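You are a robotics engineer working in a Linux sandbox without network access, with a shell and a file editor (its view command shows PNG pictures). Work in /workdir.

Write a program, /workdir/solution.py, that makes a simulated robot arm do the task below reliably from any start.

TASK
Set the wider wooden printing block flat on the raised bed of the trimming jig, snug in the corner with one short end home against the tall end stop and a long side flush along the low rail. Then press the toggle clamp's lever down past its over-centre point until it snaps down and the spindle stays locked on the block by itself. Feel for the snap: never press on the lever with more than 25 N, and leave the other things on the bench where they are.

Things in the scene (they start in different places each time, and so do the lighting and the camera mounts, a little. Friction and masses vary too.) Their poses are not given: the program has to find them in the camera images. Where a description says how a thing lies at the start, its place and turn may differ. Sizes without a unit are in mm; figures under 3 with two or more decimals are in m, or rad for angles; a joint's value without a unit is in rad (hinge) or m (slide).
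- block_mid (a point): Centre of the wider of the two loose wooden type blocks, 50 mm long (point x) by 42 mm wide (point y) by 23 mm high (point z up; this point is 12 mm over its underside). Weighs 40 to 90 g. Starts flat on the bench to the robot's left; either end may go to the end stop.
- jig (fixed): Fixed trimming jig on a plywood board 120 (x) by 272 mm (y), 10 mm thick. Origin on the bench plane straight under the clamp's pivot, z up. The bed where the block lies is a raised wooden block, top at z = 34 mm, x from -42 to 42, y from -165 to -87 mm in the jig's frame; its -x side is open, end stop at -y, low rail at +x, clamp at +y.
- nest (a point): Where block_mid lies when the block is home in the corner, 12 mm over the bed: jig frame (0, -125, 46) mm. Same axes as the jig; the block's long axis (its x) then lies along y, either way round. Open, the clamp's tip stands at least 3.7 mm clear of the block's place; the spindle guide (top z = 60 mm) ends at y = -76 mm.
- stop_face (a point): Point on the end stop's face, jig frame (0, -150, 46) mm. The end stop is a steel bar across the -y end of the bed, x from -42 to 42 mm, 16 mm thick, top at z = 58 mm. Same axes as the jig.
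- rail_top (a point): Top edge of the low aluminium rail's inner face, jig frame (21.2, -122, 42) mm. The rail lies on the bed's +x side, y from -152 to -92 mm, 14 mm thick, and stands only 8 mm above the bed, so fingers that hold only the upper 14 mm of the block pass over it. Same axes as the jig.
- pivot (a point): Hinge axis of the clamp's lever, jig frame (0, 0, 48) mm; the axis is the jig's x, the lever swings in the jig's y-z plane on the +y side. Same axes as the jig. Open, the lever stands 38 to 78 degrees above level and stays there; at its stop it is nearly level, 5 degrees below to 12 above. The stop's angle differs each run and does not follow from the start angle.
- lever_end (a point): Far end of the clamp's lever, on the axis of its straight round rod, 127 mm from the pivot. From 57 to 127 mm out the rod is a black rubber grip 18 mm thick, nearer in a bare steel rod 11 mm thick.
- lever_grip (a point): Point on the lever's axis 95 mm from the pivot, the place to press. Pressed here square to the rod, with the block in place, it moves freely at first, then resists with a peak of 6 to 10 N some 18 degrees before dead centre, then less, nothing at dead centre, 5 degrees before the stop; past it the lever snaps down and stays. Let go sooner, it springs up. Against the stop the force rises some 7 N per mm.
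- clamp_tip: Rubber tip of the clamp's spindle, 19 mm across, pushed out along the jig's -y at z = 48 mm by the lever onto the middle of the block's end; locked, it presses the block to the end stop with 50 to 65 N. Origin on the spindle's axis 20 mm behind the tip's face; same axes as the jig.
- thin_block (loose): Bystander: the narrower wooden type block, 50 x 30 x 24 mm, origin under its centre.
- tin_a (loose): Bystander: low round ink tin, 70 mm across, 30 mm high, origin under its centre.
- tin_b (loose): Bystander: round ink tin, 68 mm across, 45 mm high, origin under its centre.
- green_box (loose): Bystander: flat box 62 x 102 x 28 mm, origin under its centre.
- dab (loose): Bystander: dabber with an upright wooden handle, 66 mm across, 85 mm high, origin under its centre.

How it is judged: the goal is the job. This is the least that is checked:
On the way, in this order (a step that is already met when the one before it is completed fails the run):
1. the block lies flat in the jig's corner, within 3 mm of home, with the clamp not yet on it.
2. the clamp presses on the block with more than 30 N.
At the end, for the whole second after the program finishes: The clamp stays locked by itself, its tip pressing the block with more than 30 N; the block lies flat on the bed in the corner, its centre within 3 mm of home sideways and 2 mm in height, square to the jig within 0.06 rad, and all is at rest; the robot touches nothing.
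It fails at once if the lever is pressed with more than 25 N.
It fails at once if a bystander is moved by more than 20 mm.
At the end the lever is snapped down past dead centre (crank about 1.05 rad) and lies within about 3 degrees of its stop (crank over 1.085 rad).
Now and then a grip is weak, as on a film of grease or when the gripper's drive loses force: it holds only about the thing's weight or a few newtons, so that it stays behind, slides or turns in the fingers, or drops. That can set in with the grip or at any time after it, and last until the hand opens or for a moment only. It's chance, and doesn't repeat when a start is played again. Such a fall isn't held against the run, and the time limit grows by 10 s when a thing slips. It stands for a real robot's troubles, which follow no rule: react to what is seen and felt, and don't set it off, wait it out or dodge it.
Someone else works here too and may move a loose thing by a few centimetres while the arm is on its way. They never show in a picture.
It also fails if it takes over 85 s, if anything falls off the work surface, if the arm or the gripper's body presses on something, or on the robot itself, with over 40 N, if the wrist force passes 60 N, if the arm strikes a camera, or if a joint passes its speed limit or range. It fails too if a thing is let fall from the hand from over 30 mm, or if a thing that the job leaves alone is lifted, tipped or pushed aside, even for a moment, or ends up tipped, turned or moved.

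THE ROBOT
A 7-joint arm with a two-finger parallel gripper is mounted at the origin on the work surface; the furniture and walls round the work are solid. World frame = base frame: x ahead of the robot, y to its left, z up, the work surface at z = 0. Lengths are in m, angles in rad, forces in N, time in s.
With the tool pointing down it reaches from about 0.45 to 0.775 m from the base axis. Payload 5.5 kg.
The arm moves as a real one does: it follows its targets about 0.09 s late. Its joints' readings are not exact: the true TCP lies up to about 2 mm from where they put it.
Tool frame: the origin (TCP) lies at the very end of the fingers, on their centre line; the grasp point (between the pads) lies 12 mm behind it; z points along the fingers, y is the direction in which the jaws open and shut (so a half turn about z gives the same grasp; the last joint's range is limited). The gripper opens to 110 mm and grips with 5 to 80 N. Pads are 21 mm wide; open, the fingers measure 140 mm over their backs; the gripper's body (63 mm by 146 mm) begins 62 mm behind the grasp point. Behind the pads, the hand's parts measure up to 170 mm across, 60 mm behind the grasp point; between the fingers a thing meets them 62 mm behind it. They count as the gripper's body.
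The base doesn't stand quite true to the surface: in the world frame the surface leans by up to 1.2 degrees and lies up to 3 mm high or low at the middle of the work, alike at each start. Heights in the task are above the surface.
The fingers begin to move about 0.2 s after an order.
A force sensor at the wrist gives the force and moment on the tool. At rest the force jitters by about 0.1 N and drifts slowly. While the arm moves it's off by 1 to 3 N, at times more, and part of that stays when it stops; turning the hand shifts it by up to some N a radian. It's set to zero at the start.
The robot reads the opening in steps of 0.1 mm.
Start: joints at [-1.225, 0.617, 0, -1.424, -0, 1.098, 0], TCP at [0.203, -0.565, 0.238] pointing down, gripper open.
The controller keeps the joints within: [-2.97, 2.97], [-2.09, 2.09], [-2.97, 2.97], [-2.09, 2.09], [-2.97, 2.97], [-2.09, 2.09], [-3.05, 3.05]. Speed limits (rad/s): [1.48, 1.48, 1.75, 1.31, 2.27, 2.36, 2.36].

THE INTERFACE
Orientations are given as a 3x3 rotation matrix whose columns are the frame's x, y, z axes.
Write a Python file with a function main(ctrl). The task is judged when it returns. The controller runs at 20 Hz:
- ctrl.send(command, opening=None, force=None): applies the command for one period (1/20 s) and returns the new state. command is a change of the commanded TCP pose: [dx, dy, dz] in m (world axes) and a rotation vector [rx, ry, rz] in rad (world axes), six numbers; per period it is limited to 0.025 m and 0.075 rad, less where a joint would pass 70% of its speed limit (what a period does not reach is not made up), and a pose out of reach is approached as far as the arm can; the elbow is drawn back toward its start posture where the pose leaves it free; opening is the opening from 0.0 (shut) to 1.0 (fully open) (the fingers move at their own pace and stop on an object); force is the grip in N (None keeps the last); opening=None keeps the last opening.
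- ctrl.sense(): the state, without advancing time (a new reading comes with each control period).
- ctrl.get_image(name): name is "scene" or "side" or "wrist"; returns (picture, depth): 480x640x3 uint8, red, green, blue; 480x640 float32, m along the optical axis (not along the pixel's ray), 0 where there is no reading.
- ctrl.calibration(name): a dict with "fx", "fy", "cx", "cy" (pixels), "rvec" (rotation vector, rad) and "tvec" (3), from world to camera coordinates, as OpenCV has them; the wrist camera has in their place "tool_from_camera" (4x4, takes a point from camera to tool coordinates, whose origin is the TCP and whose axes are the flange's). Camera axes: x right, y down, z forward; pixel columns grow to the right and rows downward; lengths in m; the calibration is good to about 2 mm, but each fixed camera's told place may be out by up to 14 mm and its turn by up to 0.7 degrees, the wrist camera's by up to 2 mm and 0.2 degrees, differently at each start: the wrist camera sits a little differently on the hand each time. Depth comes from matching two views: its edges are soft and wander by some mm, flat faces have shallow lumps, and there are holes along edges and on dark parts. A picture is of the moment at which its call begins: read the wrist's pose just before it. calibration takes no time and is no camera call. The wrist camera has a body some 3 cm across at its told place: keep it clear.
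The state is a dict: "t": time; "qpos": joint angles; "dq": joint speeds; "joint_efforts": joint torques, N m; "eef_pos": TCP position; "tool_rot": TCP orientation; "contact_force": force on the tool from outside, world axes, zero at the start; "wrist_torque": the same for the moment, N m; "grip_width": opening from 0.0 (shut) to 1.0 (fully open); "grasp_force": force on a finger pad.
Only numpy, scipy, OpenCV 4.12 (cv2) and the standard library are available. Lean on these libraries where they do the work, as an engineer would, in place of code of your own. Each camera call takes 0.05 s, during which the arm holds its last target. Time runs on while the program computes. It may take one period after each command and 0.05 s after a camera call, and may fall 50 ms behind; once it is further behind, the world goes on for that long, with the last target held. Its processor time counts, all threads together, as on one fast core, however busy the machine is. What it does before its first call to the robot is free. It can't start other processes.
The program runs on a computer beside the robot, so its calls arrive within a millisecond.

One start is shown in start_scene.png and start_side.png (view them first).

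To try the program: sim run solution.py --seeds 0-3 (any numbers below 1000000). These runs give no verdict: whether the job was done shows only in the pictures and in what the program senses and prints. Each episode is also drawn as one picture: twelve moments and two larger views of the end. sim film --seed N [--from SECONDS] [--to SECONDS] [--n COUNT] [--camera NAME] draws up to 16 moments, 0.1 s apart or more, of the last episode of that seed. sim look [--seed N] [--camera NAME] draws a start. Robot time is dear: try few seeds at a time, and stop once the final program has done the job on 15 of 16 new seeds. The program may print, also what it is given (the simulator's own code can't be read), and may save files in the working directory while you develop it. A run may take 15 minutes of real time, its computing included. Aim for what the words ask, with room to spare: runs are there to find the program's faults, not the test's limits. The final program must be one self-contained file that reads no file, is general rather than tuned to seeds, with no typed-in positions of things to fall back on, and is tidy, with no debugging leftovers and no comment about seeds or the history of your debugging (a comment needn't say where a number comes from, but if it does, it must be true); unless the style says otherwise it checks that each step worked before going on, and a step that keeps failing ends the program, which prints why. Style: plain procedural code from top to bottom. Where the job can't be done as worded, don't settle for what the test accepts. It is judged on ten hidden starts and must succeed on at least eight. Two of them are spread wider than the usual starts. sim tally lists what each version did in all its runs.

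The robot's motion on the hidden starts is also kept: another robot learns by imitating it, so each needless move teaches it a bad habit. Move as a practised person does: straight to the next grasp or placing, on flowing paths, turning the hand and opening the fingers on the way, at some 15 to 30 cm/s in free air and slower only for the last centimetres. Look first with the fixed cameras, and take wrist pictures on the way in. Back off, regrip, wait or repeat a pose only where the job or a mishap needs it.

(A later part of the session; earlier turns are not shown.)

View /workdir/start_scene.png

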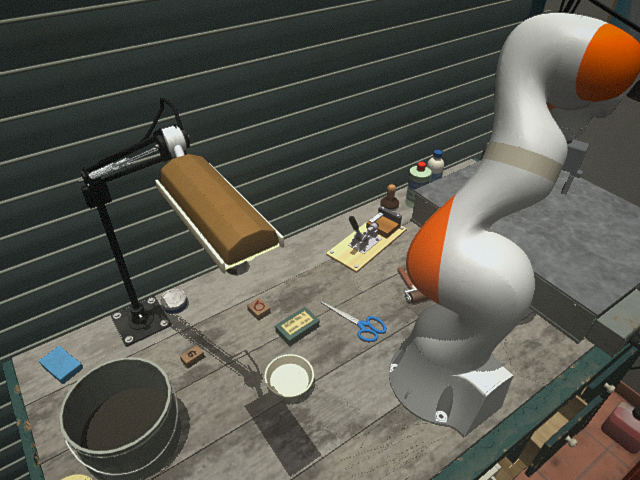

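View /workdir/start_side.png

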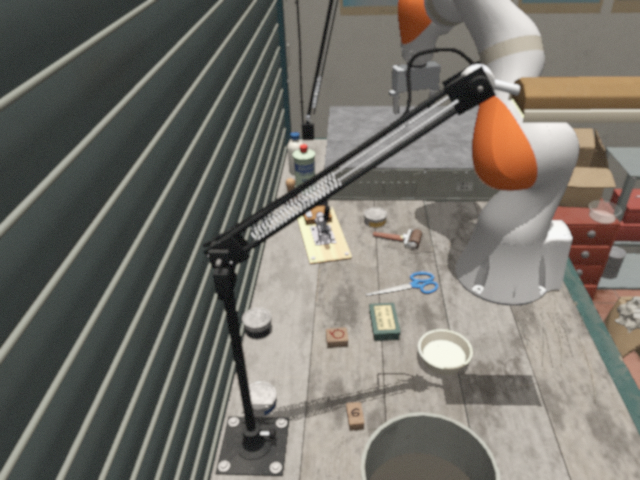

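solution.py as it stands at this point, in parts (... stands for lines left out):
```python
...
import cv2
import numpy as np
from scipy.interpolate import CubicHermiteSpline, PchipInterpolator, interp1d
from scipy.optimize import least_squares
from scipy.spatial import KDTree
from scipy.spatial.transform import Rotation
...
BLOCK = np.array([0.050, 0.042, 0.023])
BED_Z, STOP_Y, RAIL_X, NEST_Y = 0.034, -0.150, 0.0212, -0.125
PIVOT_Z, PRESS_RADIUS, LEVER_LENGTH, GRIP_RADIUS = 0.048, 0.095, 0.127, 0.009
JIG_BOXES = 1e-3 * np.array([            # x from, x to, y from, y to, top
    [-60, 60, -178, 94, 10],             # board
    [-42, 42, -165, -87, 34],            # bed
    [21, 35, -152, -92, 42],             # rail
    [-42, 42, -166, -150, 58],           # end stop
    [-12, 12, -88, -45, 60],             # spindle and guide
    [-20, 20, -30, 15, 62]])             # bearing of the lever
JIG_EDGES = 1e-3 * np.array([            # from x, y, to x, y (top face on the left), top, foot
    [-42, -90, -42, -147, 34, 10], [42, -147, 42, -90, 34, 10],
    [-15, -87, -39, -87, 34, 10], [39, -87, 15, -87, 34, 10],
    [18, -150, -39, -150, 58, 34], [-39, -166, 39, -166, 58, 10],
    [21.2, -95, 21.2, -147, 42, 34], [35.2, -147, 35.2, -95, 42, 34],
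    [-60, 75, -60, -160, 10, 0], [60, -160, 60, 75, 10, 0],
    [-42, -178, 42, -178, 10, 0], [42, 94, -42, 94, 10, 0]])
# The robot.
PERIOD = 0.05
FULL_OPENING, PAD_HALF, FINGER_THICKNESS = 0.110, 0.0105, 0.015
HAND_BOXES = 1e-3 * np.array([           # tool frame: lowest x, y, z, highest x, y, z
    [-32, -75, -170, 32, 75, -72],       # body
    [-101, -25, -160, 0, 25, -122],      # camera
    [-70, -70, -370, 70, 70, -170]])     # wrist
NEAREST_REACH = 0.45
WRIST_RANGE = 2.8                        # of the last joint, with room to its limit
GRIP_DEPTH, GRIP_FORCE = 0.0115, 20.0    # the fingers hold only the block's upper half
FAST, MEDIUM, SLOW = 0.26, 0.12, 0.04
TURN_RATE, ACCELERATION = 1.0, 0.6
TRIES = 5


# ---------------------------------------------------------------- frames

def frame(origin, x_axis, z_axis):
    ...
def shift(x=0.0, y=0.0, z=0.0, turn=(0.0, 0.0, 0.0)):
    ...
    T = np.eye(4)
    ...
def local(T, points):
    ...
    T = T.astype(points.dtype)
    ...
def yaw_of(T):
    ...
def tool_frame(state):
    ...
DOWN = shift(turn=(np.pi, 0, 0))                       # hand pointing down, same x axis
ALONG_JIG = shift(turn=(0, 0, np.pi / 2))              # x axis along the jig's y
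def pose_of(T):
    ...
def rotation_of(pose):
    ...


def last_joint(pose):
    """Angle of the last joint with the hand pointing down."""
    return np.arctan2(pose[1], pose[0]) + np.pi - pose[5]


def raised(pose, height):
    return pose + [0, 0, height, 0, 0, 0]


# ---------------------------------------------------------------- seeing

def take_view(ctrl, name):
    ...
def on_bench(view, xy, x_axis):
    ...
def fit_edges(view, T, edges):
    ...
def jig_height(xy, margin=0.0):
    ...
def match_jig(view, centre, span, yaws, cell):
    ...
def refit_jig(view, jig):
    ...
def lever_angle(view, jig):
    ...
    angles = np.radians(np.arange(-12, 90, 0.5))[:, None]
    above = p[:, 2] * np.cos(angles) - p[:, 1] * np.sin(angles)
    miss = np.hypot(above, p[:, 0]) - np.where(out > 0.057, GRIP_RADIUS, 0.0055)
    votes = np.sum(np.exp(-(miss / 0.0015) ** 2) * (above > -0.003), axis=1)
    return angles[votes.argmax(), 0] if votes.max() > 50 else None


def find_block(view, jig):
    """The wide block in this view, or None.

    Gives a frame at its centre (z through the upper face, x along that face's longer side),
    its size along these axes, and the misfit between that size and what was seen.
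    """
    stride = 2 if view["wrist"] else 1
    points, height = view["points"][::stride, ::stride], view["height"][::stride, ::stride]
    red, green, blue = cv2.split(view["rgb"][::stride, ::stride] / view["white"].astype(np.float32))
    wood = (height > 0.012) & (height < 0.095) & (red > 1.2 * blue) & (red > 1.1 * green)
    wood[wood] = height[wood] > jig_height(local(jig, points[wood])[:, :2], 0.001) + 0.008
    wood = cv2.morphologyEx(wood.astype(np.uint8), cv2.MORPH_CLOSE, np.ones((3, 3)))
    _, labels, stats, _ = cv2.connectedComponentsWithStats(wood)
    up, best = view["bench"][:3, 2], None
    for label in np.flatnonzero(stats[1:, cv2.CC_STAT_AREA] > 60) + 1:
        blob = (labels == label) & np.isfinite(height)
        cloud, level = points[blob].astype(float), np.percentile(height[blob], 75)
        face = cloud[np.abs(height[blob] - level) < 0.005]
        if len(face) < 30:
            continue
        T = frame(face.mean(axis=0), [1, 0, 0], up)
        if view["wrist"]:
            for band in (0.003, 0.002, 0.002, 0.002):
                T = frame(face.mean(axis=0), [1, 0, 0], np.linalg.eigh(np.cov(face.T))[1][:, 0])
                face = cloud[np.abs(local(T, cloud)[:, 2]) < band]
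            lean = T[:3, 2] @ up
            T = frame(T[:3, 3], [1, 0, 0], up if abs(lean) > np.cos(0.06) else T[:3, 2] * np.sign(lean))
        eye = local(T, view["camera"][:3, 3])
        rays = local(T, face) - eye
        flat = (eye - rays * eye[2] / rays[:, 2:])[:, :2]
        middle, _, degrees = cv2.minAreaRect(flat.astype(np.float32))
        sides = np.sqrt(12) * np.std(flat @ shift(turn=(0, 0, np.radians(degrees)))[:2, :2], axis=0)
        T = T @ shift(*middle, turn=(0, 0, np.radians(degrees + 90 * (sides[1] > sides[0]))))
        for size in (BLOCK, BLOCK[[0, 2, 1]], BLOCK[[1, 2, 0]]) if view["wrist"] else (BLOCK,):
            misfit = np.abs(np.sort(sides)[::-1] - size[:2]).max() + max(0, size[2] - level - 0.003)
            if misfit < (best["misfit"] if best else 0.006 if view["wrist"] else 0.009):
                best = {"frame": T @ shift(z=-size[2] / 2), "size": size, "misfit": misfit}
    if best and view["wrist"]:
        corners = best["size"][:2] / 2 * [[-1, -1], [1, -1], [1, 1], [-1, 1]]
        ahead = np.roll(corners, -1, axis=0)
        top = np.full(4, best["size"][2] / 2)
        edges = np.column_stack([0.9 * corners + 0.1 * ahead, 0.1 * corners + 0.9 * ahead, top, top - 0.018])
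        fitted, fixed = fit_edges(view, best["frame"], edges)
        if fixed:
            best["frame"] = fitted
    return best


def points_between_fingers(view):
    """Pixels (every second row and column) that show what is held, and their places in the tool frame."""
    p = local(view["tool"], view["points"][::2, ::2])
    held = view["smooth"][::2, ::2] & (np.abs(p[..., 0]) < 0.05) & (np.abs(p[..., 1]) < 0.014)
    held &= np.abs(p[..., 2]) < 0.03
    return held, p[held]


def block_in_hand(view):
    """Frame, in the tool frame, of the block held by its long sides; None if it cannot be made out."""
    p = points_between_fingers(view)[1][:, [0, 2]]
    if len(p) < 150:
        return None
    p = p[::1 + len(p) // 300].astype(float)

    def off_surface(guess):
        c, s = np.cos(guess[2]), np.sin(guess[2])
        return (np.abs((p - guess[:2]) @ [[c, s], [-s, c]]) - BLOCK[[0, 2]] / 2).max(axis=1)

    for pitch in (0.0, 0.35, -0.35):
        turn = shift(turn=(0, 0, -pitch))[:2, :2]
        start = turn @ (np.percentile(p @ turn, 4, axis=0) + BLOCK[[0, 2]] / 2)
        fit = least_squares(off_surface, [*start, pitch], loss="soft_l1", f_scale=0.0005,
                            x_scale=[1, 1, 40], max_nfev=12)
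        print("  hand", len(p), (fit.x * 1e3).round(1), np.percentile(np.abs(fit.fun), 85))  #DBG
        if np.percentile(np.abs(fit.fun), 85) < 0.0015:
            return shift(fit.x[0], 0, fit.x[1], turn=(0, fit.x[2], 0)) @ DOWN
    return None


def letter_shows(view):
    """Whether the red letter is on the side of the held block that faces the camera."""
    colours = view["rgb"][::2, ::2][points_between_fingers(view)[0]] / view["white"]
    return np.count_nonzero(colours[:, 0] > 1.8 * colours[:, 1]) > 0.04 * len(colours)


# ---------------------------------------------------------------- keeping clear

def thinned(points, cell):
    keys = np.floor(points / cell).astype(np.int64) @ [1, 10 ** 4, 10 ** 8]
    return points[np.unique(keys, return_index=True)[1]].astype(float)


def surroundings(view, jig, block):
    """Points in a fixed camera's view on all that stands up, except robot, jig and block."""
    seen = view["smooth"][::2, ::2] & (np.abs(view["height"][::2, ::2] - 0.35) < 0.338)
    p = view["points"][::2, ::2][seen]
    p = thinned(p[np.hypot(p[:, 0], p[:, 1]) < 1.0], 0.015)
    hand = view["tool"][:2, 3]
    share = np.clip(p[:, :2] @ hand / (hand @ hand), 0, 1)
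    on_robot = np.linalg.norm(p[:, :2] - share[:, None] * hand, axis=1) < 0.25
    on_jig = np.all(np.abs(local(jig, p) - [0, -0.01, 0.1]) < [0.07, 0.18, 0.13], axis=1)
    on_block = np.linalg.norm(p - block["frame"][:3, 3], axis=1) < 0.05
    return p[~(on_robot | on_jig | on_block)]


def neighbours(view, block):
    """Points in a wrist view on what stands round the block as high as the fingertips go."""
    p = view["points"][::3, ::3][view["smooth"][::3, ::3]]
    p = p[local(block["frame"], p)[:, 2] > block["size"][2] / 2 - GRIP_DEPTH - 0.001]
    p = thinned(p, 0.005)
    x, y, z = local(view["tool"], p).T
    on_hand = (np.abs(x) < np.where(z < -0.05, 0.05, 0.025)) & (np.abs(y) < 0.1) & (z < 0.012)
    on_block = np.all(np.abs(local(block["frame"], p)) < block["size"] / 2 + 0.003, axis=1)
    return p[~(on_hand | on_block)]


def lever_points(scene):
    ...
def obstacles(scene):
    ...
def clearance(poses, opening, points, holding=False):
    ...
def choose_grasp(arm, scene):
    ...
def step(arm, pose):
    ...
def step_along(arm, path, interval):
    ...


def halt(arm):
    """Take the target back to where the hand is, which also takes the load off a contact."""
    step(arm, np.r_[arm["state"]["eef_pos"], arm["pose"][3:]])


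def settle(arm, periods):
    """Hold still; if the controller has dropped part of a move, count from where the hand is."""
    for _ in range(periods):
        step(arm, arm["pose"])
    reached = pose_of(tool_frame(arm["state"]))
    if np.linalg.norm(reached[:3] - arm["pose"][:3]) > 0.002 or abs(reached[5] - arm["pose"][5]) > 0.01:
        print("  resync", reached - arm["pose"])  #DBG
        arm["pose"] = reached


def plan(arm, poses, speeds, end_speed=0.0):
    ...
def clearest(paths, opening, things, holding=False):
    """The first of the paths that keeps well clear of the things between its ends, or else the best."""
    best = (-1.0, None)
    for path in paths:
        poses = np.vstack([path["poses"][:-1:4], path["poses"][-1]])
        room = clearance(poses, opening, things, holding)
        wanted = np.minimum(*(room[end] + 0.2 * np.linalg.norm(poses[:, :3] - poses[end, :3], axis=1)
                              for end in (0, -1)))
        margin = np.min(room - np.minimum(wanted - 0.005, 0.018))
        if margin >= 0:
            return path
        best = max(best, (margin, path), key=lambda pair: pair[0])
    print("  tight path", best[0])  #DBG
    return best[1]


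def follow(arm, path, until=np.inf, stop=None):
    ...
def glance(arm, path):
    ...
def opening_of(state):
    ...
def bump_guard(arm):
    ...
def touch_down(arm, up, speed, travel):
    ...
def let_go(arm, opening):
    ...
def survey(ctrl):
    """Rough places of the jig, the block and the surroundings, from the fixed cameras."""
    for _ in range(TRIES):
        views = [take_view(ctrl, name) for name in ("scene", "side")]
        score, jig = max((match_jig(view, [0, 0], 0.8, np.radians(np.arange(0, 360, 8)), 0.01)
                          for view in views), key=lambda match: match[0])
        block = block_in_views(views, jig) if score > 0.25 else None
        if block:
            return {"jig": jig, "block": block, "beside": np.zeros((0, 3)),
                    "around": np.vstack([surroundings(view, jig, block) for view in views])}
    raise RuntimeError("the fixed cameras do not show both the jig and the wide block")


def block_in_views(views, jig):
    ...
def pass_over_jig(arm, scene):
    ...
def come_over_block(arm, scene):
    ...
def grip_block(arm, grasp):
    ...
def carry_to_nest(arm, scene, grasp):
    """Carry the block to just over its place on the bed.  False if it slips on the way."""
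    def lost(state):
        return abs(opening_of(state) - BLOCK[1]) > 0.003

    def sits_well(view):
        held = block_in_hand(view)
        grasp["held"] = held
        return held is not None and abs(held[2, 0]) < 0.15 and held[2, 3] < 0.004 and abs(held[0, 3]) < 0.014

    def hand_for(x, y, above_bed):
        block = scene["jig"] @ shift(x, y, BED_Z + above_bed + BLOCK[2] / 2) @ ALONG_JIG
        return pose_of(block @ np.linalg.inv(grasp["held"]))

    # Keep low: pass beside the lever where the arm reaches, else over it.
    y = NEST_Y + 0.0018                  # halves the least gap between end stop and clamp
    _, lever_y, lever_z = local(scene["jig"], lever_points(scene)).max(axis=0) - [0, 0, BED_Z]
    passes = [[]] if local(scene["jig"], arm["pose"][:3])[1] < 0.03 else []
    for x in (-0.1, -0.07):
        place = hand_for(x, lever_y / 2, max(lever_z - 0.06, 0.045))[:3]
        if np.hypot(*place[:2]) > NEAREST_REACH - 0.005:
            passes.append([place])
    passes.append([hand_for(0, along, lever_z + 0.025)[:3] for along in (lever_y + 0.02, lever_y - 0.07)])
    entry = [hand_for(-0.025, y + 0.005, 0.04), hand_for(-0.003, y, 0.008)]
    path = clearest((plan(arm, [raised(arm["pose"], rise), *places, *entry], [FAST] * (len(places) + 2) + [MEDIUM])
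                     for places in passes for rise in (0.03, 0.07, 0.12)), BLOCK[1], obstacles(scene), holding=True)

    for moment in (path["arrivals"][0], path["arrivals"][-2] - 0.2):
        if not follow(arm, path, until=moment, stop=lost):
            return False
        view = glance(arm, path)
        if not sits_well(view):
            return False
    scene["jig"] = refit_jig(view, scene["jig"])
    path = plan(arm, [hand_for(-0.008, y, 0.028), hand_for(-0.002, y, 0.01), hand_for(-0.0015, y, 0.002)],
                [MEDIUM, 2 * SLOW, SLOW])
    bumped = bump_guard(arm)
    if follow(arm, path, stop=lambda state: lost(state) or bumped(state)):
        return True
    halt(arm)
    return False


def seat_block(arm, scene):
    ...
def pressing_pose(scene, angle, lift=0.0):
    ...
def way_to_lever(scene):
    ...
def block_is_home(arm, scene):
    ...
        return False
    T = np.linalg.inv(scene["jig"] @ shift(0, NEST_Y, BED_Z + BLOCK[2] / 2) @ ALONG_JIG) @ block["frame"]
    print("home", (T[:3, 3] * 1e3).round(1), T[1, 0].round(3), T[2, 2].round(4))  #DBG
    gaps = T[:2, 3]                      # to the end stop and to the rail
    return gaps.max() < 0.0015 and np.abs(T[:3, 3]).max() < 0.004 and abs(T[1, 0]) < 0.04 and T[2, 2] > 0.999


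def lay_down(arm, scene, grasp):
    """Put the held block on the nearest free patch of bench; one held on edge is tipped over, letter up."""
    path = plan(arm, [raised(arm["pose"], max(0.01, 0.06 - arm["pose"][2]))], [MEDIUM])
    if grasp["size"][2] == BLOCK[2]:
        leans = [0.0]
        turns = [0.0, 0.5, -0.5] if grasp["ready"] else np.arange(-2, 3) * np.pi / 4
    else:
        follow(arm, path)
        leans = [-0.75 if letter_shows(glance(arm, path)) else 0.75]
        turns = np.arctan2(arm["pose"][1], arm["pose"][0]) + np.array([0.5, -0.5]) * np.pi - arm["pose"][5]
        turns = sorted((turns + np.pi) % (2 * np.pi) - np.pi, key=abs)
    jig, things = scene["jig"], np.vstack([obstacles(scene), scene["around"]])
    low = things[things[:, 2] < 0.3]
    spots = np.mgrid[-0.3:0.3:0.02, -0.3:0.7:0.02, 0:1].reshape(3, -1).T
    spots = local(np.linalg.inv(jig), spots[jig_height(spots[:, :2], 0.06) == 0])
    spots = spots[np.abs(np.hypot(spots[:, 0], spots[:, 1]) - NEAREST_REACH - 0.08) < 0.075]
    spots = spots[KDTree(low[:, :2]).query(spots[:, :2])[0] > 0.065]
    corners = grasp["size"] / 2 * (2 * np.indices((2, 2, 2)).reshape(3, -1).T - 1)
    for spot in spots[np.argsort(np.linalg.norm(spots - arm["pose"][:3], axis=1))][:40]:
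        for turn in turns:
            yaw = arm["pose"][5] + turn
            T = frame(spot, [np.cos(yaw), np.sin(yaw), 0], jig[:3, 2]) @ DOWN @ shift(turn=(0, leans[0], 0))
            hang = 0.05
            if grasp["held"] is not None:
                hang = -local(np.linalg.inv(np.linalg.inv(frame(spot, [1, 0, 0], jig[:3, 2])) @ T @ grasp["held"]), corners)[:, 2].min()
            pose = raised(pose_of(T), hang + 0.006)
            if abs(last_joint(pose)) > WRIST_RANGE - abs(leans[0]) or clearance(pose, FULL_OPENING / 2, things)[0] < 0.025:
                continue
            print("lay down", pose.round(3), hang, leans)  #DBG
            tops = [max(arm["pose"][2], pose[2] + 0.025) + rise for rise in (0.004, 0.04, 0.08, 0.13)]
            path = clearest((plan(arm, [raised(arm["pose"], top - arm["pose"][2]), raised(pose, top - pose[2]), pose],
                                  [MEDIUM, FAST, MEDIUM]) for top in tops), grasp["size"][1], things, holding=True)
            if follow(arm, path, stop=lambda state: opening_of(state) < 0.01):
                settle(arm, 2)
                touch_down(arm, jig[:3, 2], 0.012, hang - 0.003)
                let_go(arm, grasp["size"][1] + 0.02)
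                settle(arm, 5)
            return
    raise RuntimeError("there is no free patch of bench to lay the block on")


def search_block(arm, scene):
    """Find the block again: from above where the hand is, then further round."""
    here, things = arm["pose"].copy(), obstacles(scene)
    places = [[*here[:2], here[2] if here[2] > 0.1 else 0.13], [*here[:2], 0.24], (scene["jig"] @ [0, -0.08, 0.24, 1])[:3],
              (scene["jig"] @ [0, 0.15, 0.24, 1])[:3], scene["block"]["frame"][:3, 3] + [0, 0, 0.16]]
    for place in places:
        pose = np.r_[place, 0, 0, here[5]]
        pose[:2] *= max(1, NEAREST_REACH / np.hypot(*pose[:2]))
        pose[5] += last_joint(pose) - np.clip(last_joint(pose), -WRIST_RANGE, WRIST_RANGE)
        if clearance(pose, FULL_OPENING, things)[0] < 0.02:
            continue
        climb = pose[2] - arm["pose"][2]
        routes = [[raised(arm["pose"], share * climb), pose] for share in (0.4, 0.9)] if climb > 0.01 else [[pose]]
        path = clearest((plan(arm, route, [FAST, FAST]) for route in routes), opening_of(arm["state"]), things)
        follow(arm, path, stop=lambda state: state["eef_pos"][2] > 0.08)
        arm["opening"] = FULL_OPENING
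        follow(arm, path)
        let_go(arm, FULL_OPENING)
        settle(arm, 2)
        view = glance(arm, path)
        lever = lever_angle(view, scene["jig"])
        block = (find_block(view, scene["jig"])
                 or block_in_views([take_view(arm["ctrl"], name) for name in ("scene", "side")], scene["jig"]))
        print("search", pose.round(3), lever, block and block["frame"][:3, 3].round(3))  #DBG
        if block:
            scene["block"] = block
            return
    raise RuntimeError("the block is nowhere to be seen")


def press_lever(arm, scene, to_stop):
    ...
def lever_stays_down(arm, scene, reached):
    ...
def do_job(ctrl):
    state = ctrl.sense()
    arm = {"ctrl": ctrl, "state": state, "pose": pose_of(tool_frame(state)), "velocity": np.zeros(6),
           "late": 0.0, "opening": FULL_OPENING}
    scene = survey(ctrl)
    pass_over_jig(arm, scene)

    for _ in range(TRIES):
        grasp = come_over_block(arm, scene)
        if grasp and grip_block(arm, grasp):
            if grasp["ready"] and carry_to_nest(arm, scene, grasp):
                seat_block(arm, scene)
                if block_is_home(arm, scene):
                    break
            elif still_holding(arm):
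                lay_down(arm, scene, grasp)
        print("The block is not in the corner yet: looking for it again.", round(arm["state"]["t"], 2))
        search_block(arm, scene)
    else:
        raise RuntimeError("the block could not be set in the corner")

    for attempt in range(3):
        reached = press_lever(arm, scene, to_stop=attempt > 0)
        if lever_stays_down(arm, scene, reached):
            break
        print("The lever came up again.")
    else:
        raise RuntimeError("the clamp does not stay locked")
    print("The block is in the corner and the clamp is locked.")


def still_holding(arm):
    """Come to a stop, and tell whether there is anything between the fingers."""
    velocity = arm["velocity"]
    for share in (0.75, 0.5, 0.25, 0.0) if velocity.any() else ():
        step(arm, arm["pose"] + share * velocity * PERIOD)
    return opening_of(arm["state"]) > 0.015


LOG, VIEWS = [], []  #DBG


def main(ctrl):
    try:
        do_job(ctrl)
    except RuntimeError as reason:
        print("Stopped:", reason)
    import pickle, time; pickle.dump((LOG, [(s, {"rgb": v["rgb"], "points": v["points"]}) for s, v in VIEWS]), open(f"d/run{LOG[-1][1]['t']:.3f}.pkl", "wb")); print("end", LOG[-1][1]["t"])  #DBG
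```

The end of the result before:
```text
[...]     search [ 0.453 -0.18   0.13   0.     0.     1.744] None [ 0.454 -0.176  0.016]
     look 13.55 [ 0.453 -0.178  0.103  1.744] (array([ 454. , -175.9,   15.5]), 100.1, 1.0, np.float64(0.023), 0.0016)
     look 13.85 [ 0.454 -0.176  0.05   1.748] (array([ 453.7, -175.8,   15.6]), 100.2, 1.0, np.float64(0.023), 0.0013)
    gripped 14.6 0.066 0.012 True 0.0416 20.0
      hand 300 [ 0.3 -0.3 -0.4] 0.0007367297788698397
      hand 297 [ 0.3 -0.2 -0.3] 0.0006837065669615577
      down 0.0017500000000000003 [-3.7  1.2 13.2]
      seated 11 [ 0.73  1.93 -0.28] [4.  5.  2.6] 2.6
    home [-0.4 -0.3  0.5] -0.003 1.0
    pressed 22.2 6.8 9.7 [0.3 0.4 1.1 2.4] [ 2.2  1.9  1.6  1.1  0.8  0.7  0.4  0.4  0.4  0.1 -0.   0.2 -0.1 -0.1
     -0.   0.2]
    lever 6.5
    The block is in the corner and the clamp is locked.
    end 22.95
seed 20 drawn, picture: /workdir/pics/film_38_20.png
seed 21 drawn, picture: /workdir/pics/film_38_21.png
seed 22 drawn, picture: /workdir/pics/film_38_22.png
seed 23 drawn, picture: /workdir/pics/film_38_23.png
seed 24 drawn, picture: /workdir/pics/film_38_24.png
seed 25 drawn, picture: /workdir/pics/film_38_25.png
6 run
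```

```bash
cd /workdir; python3 - <<'E'
s=open('solution.py').read()
def rep(a,b):
    global s
    assert s.count(a)==1,(a,s.count(a)); s=s.replace(a,b)
def span(a,b,new):
    global s
    i=s.index(a);j=s.index(b,i);s=s[:i]+new+s[j:]
rep('''NEAREST_REACH = 0.45
''','''NEAREST_REACH = 0.45
SHOULDER_Z, HAND_LENGTH = 0.36, 0.284    # shoulder over the base, TCP ahead of the wrist's centre
FOLDED_REACH = 0.428                     # shoulder to wrist with the elbow bent nearly to its limit
''')
rep('''def find_block(view, jig):''','''def loose_wood(view, jig, stride):
    """Mask of the pixels on brown or red things that stand above both bench and jig."""
    points, height = view["points"][::stride, ::stride], view["height"][::stride, ::stride]
    red, green, blue = cv2.split(view["rgb"][::stride, ::stride] / view["white"].astype(np.float32))
    wood = (height > 0.012) & (red > 1.2 * blue) & (red > 1.1 * green)
    wood[wood] = height[wood] > jig_height(local(jig, points[wood])[:, :2], 0.001) + 0.008
    return wood


def find_block(view, jig):''')
span('''    red, green, blue = cv2.split(view["rgb"][::stride, ::stride] / view["white"].astype(np.float32))
    wood = (height > 0.012) & (height < 0.095)''','    wood = cv2.morphologyEx','''    wood = loose_wood(view, jig, stride) & (height < 0.1)
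''')
span('def points_between_fingers','    if len(p) < 150','''def wood_in_hand(view, jig):
    """Places in the tool frame and colours of the wood that shows between the fingers."""
    wood = loose_wood(view, jig, 2) & view["smooth"][::2, ::2]
    p = local(view["tool"], view["points"][::2, ::2][wood])
    held = np.all(np.abs(p) < [0.05, 0.014, 0.04], axis=1)
    return p[held], view["rgb"][::2, ::2][wood][held] / view["white"]


def block_in_hand(view, jig):
    """Frame, in the tool frame, of the block held by its long sides; None if it cannot be made out."""
    p = wood_in_hand(view, jig)[0][:, [0, 2]]
''')
span('def letter_shows','\n\n# -----','''def letter_shows(view, jig):
    """Whether the red letter is on the side of the held block that faces the camera."""
    colours = wood_in_hand(view, jig)[1]
    print("letter", len(colours), np.percentile(colours[:, 0] / colours[:, 1], [50, 90, 96, 99]))  #DBG
    return np.count_nonzero(colours[:, 0] > 1.8 * colours[:, 1]) > 0.04 * len(colours)
''')
span('def surroundings','def neighbours','''def surroundings(view, jig, block):
    """From a fixed camera's view: points on the bare bench, and on all but robot, jig and block above it."""
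    height = view["height"][::2, ::2][view["smooth"][::2, ::2]]
    p = view["points"][::2, ::2][view["smooth"][::2, ::2]]
    within = np.hypot(p[:, 0], p[:, 1]) < 1.0
    bare = thinned(p[within & (np.abs(height) < 0.005)], 0.02)
    p = thinned(p[within & (height > 0.012) & (height < 0.7)], 0.015)
    hand = view["tool"][:3, 3]
    share = np.clip(p[:, :2] @ hand[:2] / (hand[:2] @ hand[:2]), 0, 1)
    on_arm = np.linalg.norm(p[:, :2] - share[:, None] * hand[:2], axis=1) < 0.25
    on_arm &= p[:, 2] > hand[2] - 0.04
    on_jig = np.all(np.abs(local(jig, p) - [0, -0.01, 0.1]) < [0.07, 0.18, 0.13], axis=1)
    on_block = np.linalg.norm(p - block["frame"][:3, 3], axis=1) < 0.05
    return bare, p[~(on_arm | on_jig | on_block)]


''')
rep('''            return {"jig": jig, "block": block, "beside": np.zeros((0, 3)),
                    "around": np.vstack([surroundings(view, jig, block) for view in views])}
''','''            bare, around = map(np.vstack, zip(*(surroundings(view, jig, block) for view in views)))
            return {"jig": jig, "block": block, "bare": bare, "around": around, "beside": np.zeros((0, 3))}
''')
rep('''    """The first of the paths that keeps well clear of the things between its ends, or else the best."""''',
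'''    """The first of the paths that is in reach and well clear of the things, or else the best of them.

    Near its two ends a path may be as close to the things as the ends themselves are.
    """''')
rep('''        margin = np.min(room - np.minimum(wanted - 0.005, 0.018))
''','''        margin = min(np.min(room - np.minimum(wanted - 0.005, 0.018)), spare_reach(poses).min())
''')
rep('''def raised(pose, height):''','''def spare_reach(poses):
    """How much nearer to the shoulder the wrist could still come in each of the poses."""
    wrist = poses[..., :3] - rotation_of(poses).apply([0, 0, HAND_LENGTH])
    return np.linalg.norm(wrist - [0, 0, SHOULDER_Z], axis=-1) - FOLDED_REACH


def raised(pose, height):''')
rep('''        held = block_in_hand(view)
        grasp["held"] = held
        return held is not None and abs(held[2, 0]) < 0.15 and held[2, 3] < 0.004 and abs(held[0, 3]) < 0.014
''','''        held = grasp["held"] = block_in_hand(view, scene["jig"])
        return held is not None and abs(held[2, 0]) < 0.15 and held[2, 3] < 0.004 and abs(held[0, 3]) < 0.014
''')
rep('''        place = hand_for(x, lever_y / 2, max(lever_z - 0.06, 0.045))[:3]
        if np.hypot(*place[:2]) > NEAREST_REACH - 0.005:
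            passes.append([place])
''','''        beside = hand_for(x, lever_y / 2, max(lever_z - 0.06, 0.045))
        if spare_reach(beside) > 0.003:
            passes.append([beside[:3]])
''')
span('def lay_down','def search_block','''def free_patch(arm, scene, grasp, yaws, lean):
    """The nearest pose, in one of the yaws, in which the held block just rests on bare bench."""
    jig, things = scene["jig"], np.vstack([obstacles(scene), scene["around"]])
    spots = local(jig, scene["bare"]) * [1, 1, 0]
    spots = local(np.linalg.inv(jig), spots[jig_height(spots[:, :2], 0.06) == 0])
    spots = spots[np.abs(np.hypot(spots[:, 0], spots[:, 1]) - NEAREST_REACH - 0.08) < 0.075]
    spots = spots[KDTree(things[things[:, 2] < 0.3, :2]).query(spots[:, :2])[0] > 0.065]
    spots = thinned(spots, 0.03)
    corners = grasp["size"] * (np.indices((2, 2, 2)).reshape(3, -1).T - 0.5)
    corners = local(np.linalg.inv(DOWN @ shift(turn=(0, lean, 0)) @ grasp["held"]), corners)
    for spot in spots[np.argsort(np.linalg.norm(spots - arm["pose"][:3], axis=1))]:
        for yaw in yaws(np.arctan2(spot[1], spot[0])):
            pose = pose_of(frame(spot, [np.cos(yaw), np.sin(yaw), 0], jig[:3, 2])
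                           @ shift(z=-corners[:, 2].min()) @ DOWN @ shift(turn=(0, lean, 0)))
            if (abs(last_joint(pose)) < WRIST_RANGE - abs(lean) and spare_reach(pose) > 0.02
                    and clearance(pose, grasp["opening"], things)[0] > 0.025):
                return pose, things
    raise RuntimeError("there is no free patch of bench to lay the block on")


def lay_down(arm, scene, grasp):
    """Put the held block flat on a free patch of bench.  One held on edge is tipped over, letter up."""
    view, now = take_view(arm["ctrl"], "wrist"), arm["pose"][5]
    VIEWS.append((arm["state"], view))  #DBG
    lean, doubt = 0.0, 0.006
    if grasp["size"][2] != BLOCK[2]:
        lean = -0.75 if letter_shows(view, scene["jig"]) else 0.75
    elif grasp["ready"]:
        grasp["held"] = block_in_hand(view, scene["jig"])
        if grasp["held"] is None:
            grasp["held"], doubt = DOWN, 0.04

    def yaws(bearing):
        """The arm can lean the hand sideways only; upright, any yaw will do."""
        options = bearing + np.array([0.5, 1.5]) * np.pi if lean else now + np.arange(-2, 3) * np.pi / 4
        return sorted(options, key=lambda yaw: abs(yaw - now))

    pose, things = free_patch(arm, scene, grasp, yaws, lean)
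    print("lay down", pose.round(3), doubt, lean)  #DBG
    pose = raised(pose, doubt)
    tops = max(arm["pose"][2], pose[2]) + np.array([0.025, 0.06, 0.1, 0.15])
    path = clearest((plan(arm, [raised(arm["pose"], top - arm["pose"][2]), raised(pose, top - pose[2]), pose],
                          [FAST, FAST, MEDIUM]) for top in tops), grasp["size"][1], things, holding=True)
    if follow(arm, path, stop=lambda state: opening_of(state) < 0.015):
        settle(arm, 2)
        touch_down(arm, scene["jig"][:3, 2], 0.01, doubt + 0.004)
        let_go(arm, grasp["size"][1] + 0.02)
        settle(arm, 5)
    else:
        brake(arm)


''')
span('def still_holding','LOG, VIEWS','')
rep('''def settle(arm, periods):''','''def brake(arm):
    """Run out smoothly from the present motion."""
    velocity = arm["velocity"]
    for share in (0.75, 0.5, 0.25, 0.0):
        step(arm, arm["pose"] + share * velocity * PERIOD)


def settle(arm, periods):''')
span('''            if grasp["ready"] and carry_to_nest''','        print("The block is not','''            if not grasp["ready"]:
                lay_down(arm, scene, grasp)
            elif carry_to_nest(arm, scene, grasp):
                seat_block(arm, scene)
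                if block_is_home(arm, scene):
                    break
                brake(arm)
            else:
                brake(arm)
                if opening_of(arm["state"]) > 0.015:
                    lay_down(arm, scene, grasp)
''')
rep('''{"rgb": v["rgb"], "points": v["points"]}''','''{"rgb": v["rgb"]}''')
rep('''print("end", LOG[-1][1]["t"])''','''print("end", LOG[-1][1]["t"], "q", np.abs([s["qpos"] for _, s in LOG]).max(axis=0).round(2))''')
open('solution.py','w').write(s)
E
cat > stand.txt <<'E'

_carry, _done = carry_to_nest, []
def carry_to_nest(arm, scene, grasp):
    """Test only: the first time, turn the block on end and let it go."""
    if _done: return _carry(arm, scene, grasp)
    _done.append(1)
    yaw = np.arctan2(.25, .46) + np.pi / 2
    T = frame([.47, .22, .075], [np.cos(yaw), np.sin(yaw), 0], [0, 0, 1]) @ DOWN
    follow(arm, plan(arm, [raised(arm["pose"], .06), pose_of(T)], [FAST, FAST]))
    up = arm["pose"].copy()
    L = pose_of(shift(z=-.025) @ T @ shift(turn=(0, LEAN, 0)))
    follow(arm, plan(arm, [raised(L, .025), L], [MEDIUM, MEDIUM])); settle(arm, 4)
    let_go(arm, .08); settle(arm, 8)
    follow(arm, plan(arm, [raised(L, .08), raised(up, .07)], [FAST, FAST])); settle(arm, 4)
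    arm["opening"] = 0; settle(arm, 10)
    return False
E
python3 -c "
from solution import *
T=DOWN@shift(turn=(0,.75,0)); print('lean +0.75: camera',T@[-.085,0,-.139,1], 'camera-side face normal',T@[-1,0,0,0])"
```

```text
lean +0.75: camera [-1.56941341e-01  5.35972283e-18  4.37654582e-02  1.00000000e+00] camera-side face normal [-7.31688869e-01 -8.34766726e-17 -6.81638760e-01  0.00000000e+00]
```

```bash
cd /workdir; (cat solution.py stand.txt; echo "LEAN=-1.3") > stand.py; rm d/run*; sim run stand.py --seeds 3-3 | grep -v "hand 2\|hand 3"; (cat solution.py wrap.txt; echo "LO,HI=1.6,2.8") > drop.py; sim run drop.py --seeds 22-24| grep -v "hand 2\|hand 3"
```

```text
seed 3: ran (36.41 s, 0.06 s of it while the program computed)
  peaks (forces smoothed over 0.04 s; joint_speed as a share of its limit): {'wrist_N': 12.2, 'joint_speed': 0.7}; upsets: ['block was moved 25 mm at 3.2 s']
  printed:
    jig 0.64 [ 0.529 -0.12   0.002] 2.2 True 64.5
     look 3.71 [0.469 0.19  0.14  2.798] (array([447.3, 273. ,   8.2]), 162.7, 1.0, np.float64(0.023), 0.0012)
     look 4.01 [0.454 0.25  0.093 2.833] (array([447.4, 272.7,   8.2]), 162.1, 1.0, np.float64(0.023), 0.0016)
     look 4.31 [0.447 0.273 0.043 2.828] (array([447.5, 272.6,   8.3]), 162.2, 1.0, np.float64(0.023), 0.0013)
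    gripped 5.06 0.066 0.012 True 0.0416 20.0
    The block is not in the corner yet: looking for it again. 12.51
    search [0.47  0.22  0.145 0.    0.    2.069] None [0.476 0.232 0.022]
     look 13.56 [0.473 0.227 0.12  2.132] (array([475.8, 232.1,  21.9]), 35.6, 1.0, np.float64(0.05), 0.0018)
     look 13.81 [0.476 0.232 0.074 2.192] (array([476. , 232.2,  21.9]), 35.7, 1.0, np.float64(0.05), 0.0017)
    gripped 14.61 0.066 0.012 False 0.0416 20.0
    letter 2245 [1.14036617 1.16343517 1.17204301 1.18058508]
    lay down [ 0.494  0.219  0.033 -0.7   -0.296  5.136] 0.006 0.75
      down 0.007000000000000001 [-0.2  0.7  5. ]
    The block is not in the corner yet: looking for it again. 20.16
    search [0.494 0.219 0.13  0.    0.    5.136] None [0.492 0.218 0.009]
     look 21.96 [0.493 0.219 0.103 5.135] (array([492.3, 218. ,   8.8]), 114.2, 1.0, np.float64(0.023), 0.0023)
     look 22.26 [0.492 0.218 0.047 5.134] (array([492.6, 218.2,   9. ]), 114.6, 1.0, np.float64(0.023), 0.0021)
    gripped 23.06 0.066 0.012 True 0.0416 20.0
      down 0.0012500000000000002 [-1.   1.4  7.6]
      seated 9 [ 2.22  1.89 -0.31] [4.7 4.7 5.8] 5.8
    home [-0.8 -0.4  0.5] -0.006 1.0
    pressed 34.36 0.4 10.1 [-0.7  0.3  0.9  1.3] [3.8 3.2 3.  2.7 2.4 2.2 1.4 1.4 1.3 0.9 0.8 0.5 0.9 0.5 0.4 0.8]
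    lever -0.5
    The block is in the corner and the clamp is locked.
    end 35.1083 q [1.36 1.37 0.64 1.99 0.81 1.23 2.45]
seed 3 drawn, picture: /workdir/pics/film_39_3.png
1 run
seed 22: ran (25.02 s, 0.07 s of it while the program computed)
  peaks (forces smoothed over 0.04 s; joint_speed as a share of its limit): {'wrist_N': 30.16, 'joint_speed': 0.42}
  printed:
    jig 0.66 [ 0.504 -0.019  0.   ] 4.5 True 60.5
     look 3.67 [0.447 0.183 0.146 3.01 ] (array([441.5, 249.9,   7.7]), 178.3, 1.0, np.float64(0.023), 0.001)
     look 3.97 [0.441 0.236 0.09  3.089] (array([441.5, 250.1,   7.7]), 178.1, 1.0, np.float64(0.023), 0.0015)
     look 4.22 [0.442 0.25  0.046 3.109] (array([441.8, 250.3,   7.8]), 178.0, 1.0, np.float64(0.023), 0.0018)
    gripped 5.02 0.066 0.012 True 0.0417 20.0
    DROP 2.56 [ 0.512 -0.142  0.058]
    lay down [ 0.535 -0.258  0.019 -0.019  0.01   1.651] 0.006 0.0
      down 0.006 [-2.   1.3 13.8]
    The block is not in the corner yet: looking for it again. 12.07
    search [ 0.535 -0.258  0.13   0.     0.     1.651] None [ 0.535 -0.257  0.016]
     look 13.47 [ 0.535 -0.258  0.103  1.65 ] (array([ 535.2, -257.2,   16.2]), 94.4, 1.0, np.float64(0.023), 0.0019)
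     look 13.72 [ 0.535 -0.257  0.056  1.647] (array([ 535.4, -257.2,   16.2]), 94.5, 1.0, np.float64(0.023), 0.0015)
    gripped 14.52 0.066 0.012 True 0.0417 20.0
      down 0.0017500000000000003 [-3.3  1.1 16.1]
      seated 11 [ 2.79  2.39 -0.17] [5.8 7.8 8.2] 8.2
    home [-0.8 -0.8  0.5] -0.001 1.0
    pressed 22.97 4.3 9.9 [1.6 1.3 1.5 3.3] [4.  3.8 3.9 3.5 3.  2.6 2.5 2.5 1.9 1.3 1.2 0.7 1.  1.1 1.1 0.9]
    lever 2.5
    The block is in the corner and the clamp is locked.
    end 23.7167 q [1.22 0.94 0.28 2.02 0.27 1.1  1.65]
seed 23: stopped at 8.11 s: the force at the wrist passed 60 N (8.11 s, 0.07 s of it while the program computed)
  peaks (forces smoothed over 0.04 s; joint_speed as a share of its limit): {'wrist_N': 61.81, 'joint_speed': 0.44}; upsets: ['block was moved 27 mm at 3.2 s']
  printed:
    jig 0.65 [ 0.471 -0.033  0.002] -11.2 True 57.5
     look 3.62 [0.433 0.185 0.145 2.806] (array([435.7, 272.3,   9.1]), 156.6, 1.0, np.float64(0.023), 0.0012)
     look 3.92 [0.432 0.246 0.098 2.777] (array([435.5, 272.3,   9.2]), 157.2, 1.0, np.float64(0.023), 0.0013)
     look 4.22 [0.436 0.272 0.046 2.744] (array([435.8, 272.3,   9.5]), 156.9, 1.0, np.float64(0.023), 0.0015)
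    gripped 4.97 0.066 0.012 True 0.0416 20.0
    DROP 2.76 [ 0.443 -0.152  0.07 ]
seed 24: ran (32.82 s, 0.12 s of it while the program computed)
  peaks (forces smoothed over 0.04 s; joint_speed as a share of its limit): {'wrist_N': 20.05, 'joint_speed': 0.42}; upsets: ['block was moved 35 mm at 3.8 s']
  printed:
    jig 0.67 [ 0.493 -0.105  0.003] 0.2 True 63.50000000000001
     look 4.22 [0.409 0.32  0.127 2.642] (array([357.1, 374.5,   6.8]), 150.0, 1.0, np.float64(0.023), 0.0018)
     look 4.53 [0.37  0.366 0.08  2.63 ] (array([356.8, 374.6,   6.8]), 150.4, 1.0, np.float64(0.023), 0.0019)
     look 4.72 [0.357 0.375 0.047 2.624] (array([356.9, 374.4,   6.7]), 149.9, 1.0, np.float64(0.023), 0.0017)
    gripped 5.58 0.066 0.012 True 0.0416 20.0
    DROP 2.75 [ 0.483 -0.175  0.168]
    The block is not in the corner yet: looking for it again. 8.88
    search [ 0.47  -0.217  0.105  0.     0.     1.575] None [ 0.406 -0.234  0.017]
      tight path -0.0045761671319339715
     look 9.93 [ 0.444 -0.224  0.104  1.517] (array([ 405.4, -234.6,   17.5]), 81.6, 1.0, np.float64(0.023), 0.0013)
     look 10.22 [ 0.416 -0.232  0.099  1.733] (array([ 405.4, -234.3,   17.4]), 82.1, 1.0, np.float64(0.023), 0.0017)
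     look 10.53 [ 0.409 -0.234  0.094  2.031] (array([ 406.1, -233.7,   17.4]), 81.9, 1.0, np.float64(0.023), 0.0014)
     look 10.82 [ 0.406 -0.234  0.088  2.329] (array([ 406.4, -232.7,   17.3]), 82.0, 1.0, np.float64(0.023), 0.0013)
     look 11.12 [ 0.406 -0.234  0.081  2.627] (array([ 406.5, -231.8,   17.2]), 81.2, 1.0, np.float64(0.023), 0.0013)
     look 11.53 [ 0.406 -0.232  0.057  2.988] (array([ 406. , -230.5,   17.1]), 81.7, 1.0, np.float64(0.023), 0.0017)
    gripped 12.32 0.07400000000000001 0.0114 False 0.0496 20.0
    lay down [ 0.459  0.061  0.012 -0.017  0.009  4.568] 0.006 0.0
      tight path -0.009975623377686515
      down 0.006500000000000001 [-0.5  0.3  2.7]
    The block is not in the corner yet: looking for it again. 18.18
    search [0.459 0.061 0.13  0.    0.    4.568] None [0.457 0.062 0.012]
     look 19.62 [0.459 0.061 0.129 4.356] (array([457. ,  61.8,  11.6]), 171.8, 1.0, np.float64(0.023), 0.0024)
     look 19.93 [0.458 0.061 0.125 4.058] (array([458.1,  62.2,  11.6]), 171.7, 1.0, np.float64(0.023), 0.0018)
     look 20.23 [0.458 0.062 0.115 3.76 ] (array([459.1,  62.4,  11.6]), 171.8, 1.0, np.float64(0.023), 0.0016)
     look 20.52 [0.458 0.062 0.101 3.462] (array([460.2,  61.9,  11.6]), 172.5, 1.0, np.float64(0.023), 0.0015)
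     look 20.82 [0.459 0.062 0.08  3.164] (array([461.1,  61.2,  11.5]), 172.1, 1.0, np.float64(0.023), 0.0018)
     look 21.07 [0.461 0.061 0.047 3.003] (array([461.5,  60.6,  11.4]), 171.5, 1.0, np.float64(0.023), 0.0017)
    gripped 21.82 0.066 0.012 True 0.0416 20.0
      down 0.002 [-0.7  1.1  6. ]
      seated 12 [ 0.75  2.53 -0.23] [4.5 5.  2.9] 2.9
    home [-1.2 -0.6  0.2] -0.002 1.0
    pressed 30.77 4.3 10.7 [1.8 1.8 1.9 1.8] [3.5 3.3 3.1 2.8 2.5 2.1 1.6 1.7 1.2 1.2 0.9 1.  0.8 0.9 0.6 0.8]
    lever 4.0
    The block is in the corner and the clamp is locked.
    end 31.525 q [1.22 0.86 0.47 2.03 0.4  1.1  1.52]
seed 22 drawn, picture: /workdir/pics/film_42_22.png
seed 23 drawn, picture: /workdir/pics/film_42_23.png
seed 24 drawn, picture: /workdir/pics/film_42_24.png
3 run
```

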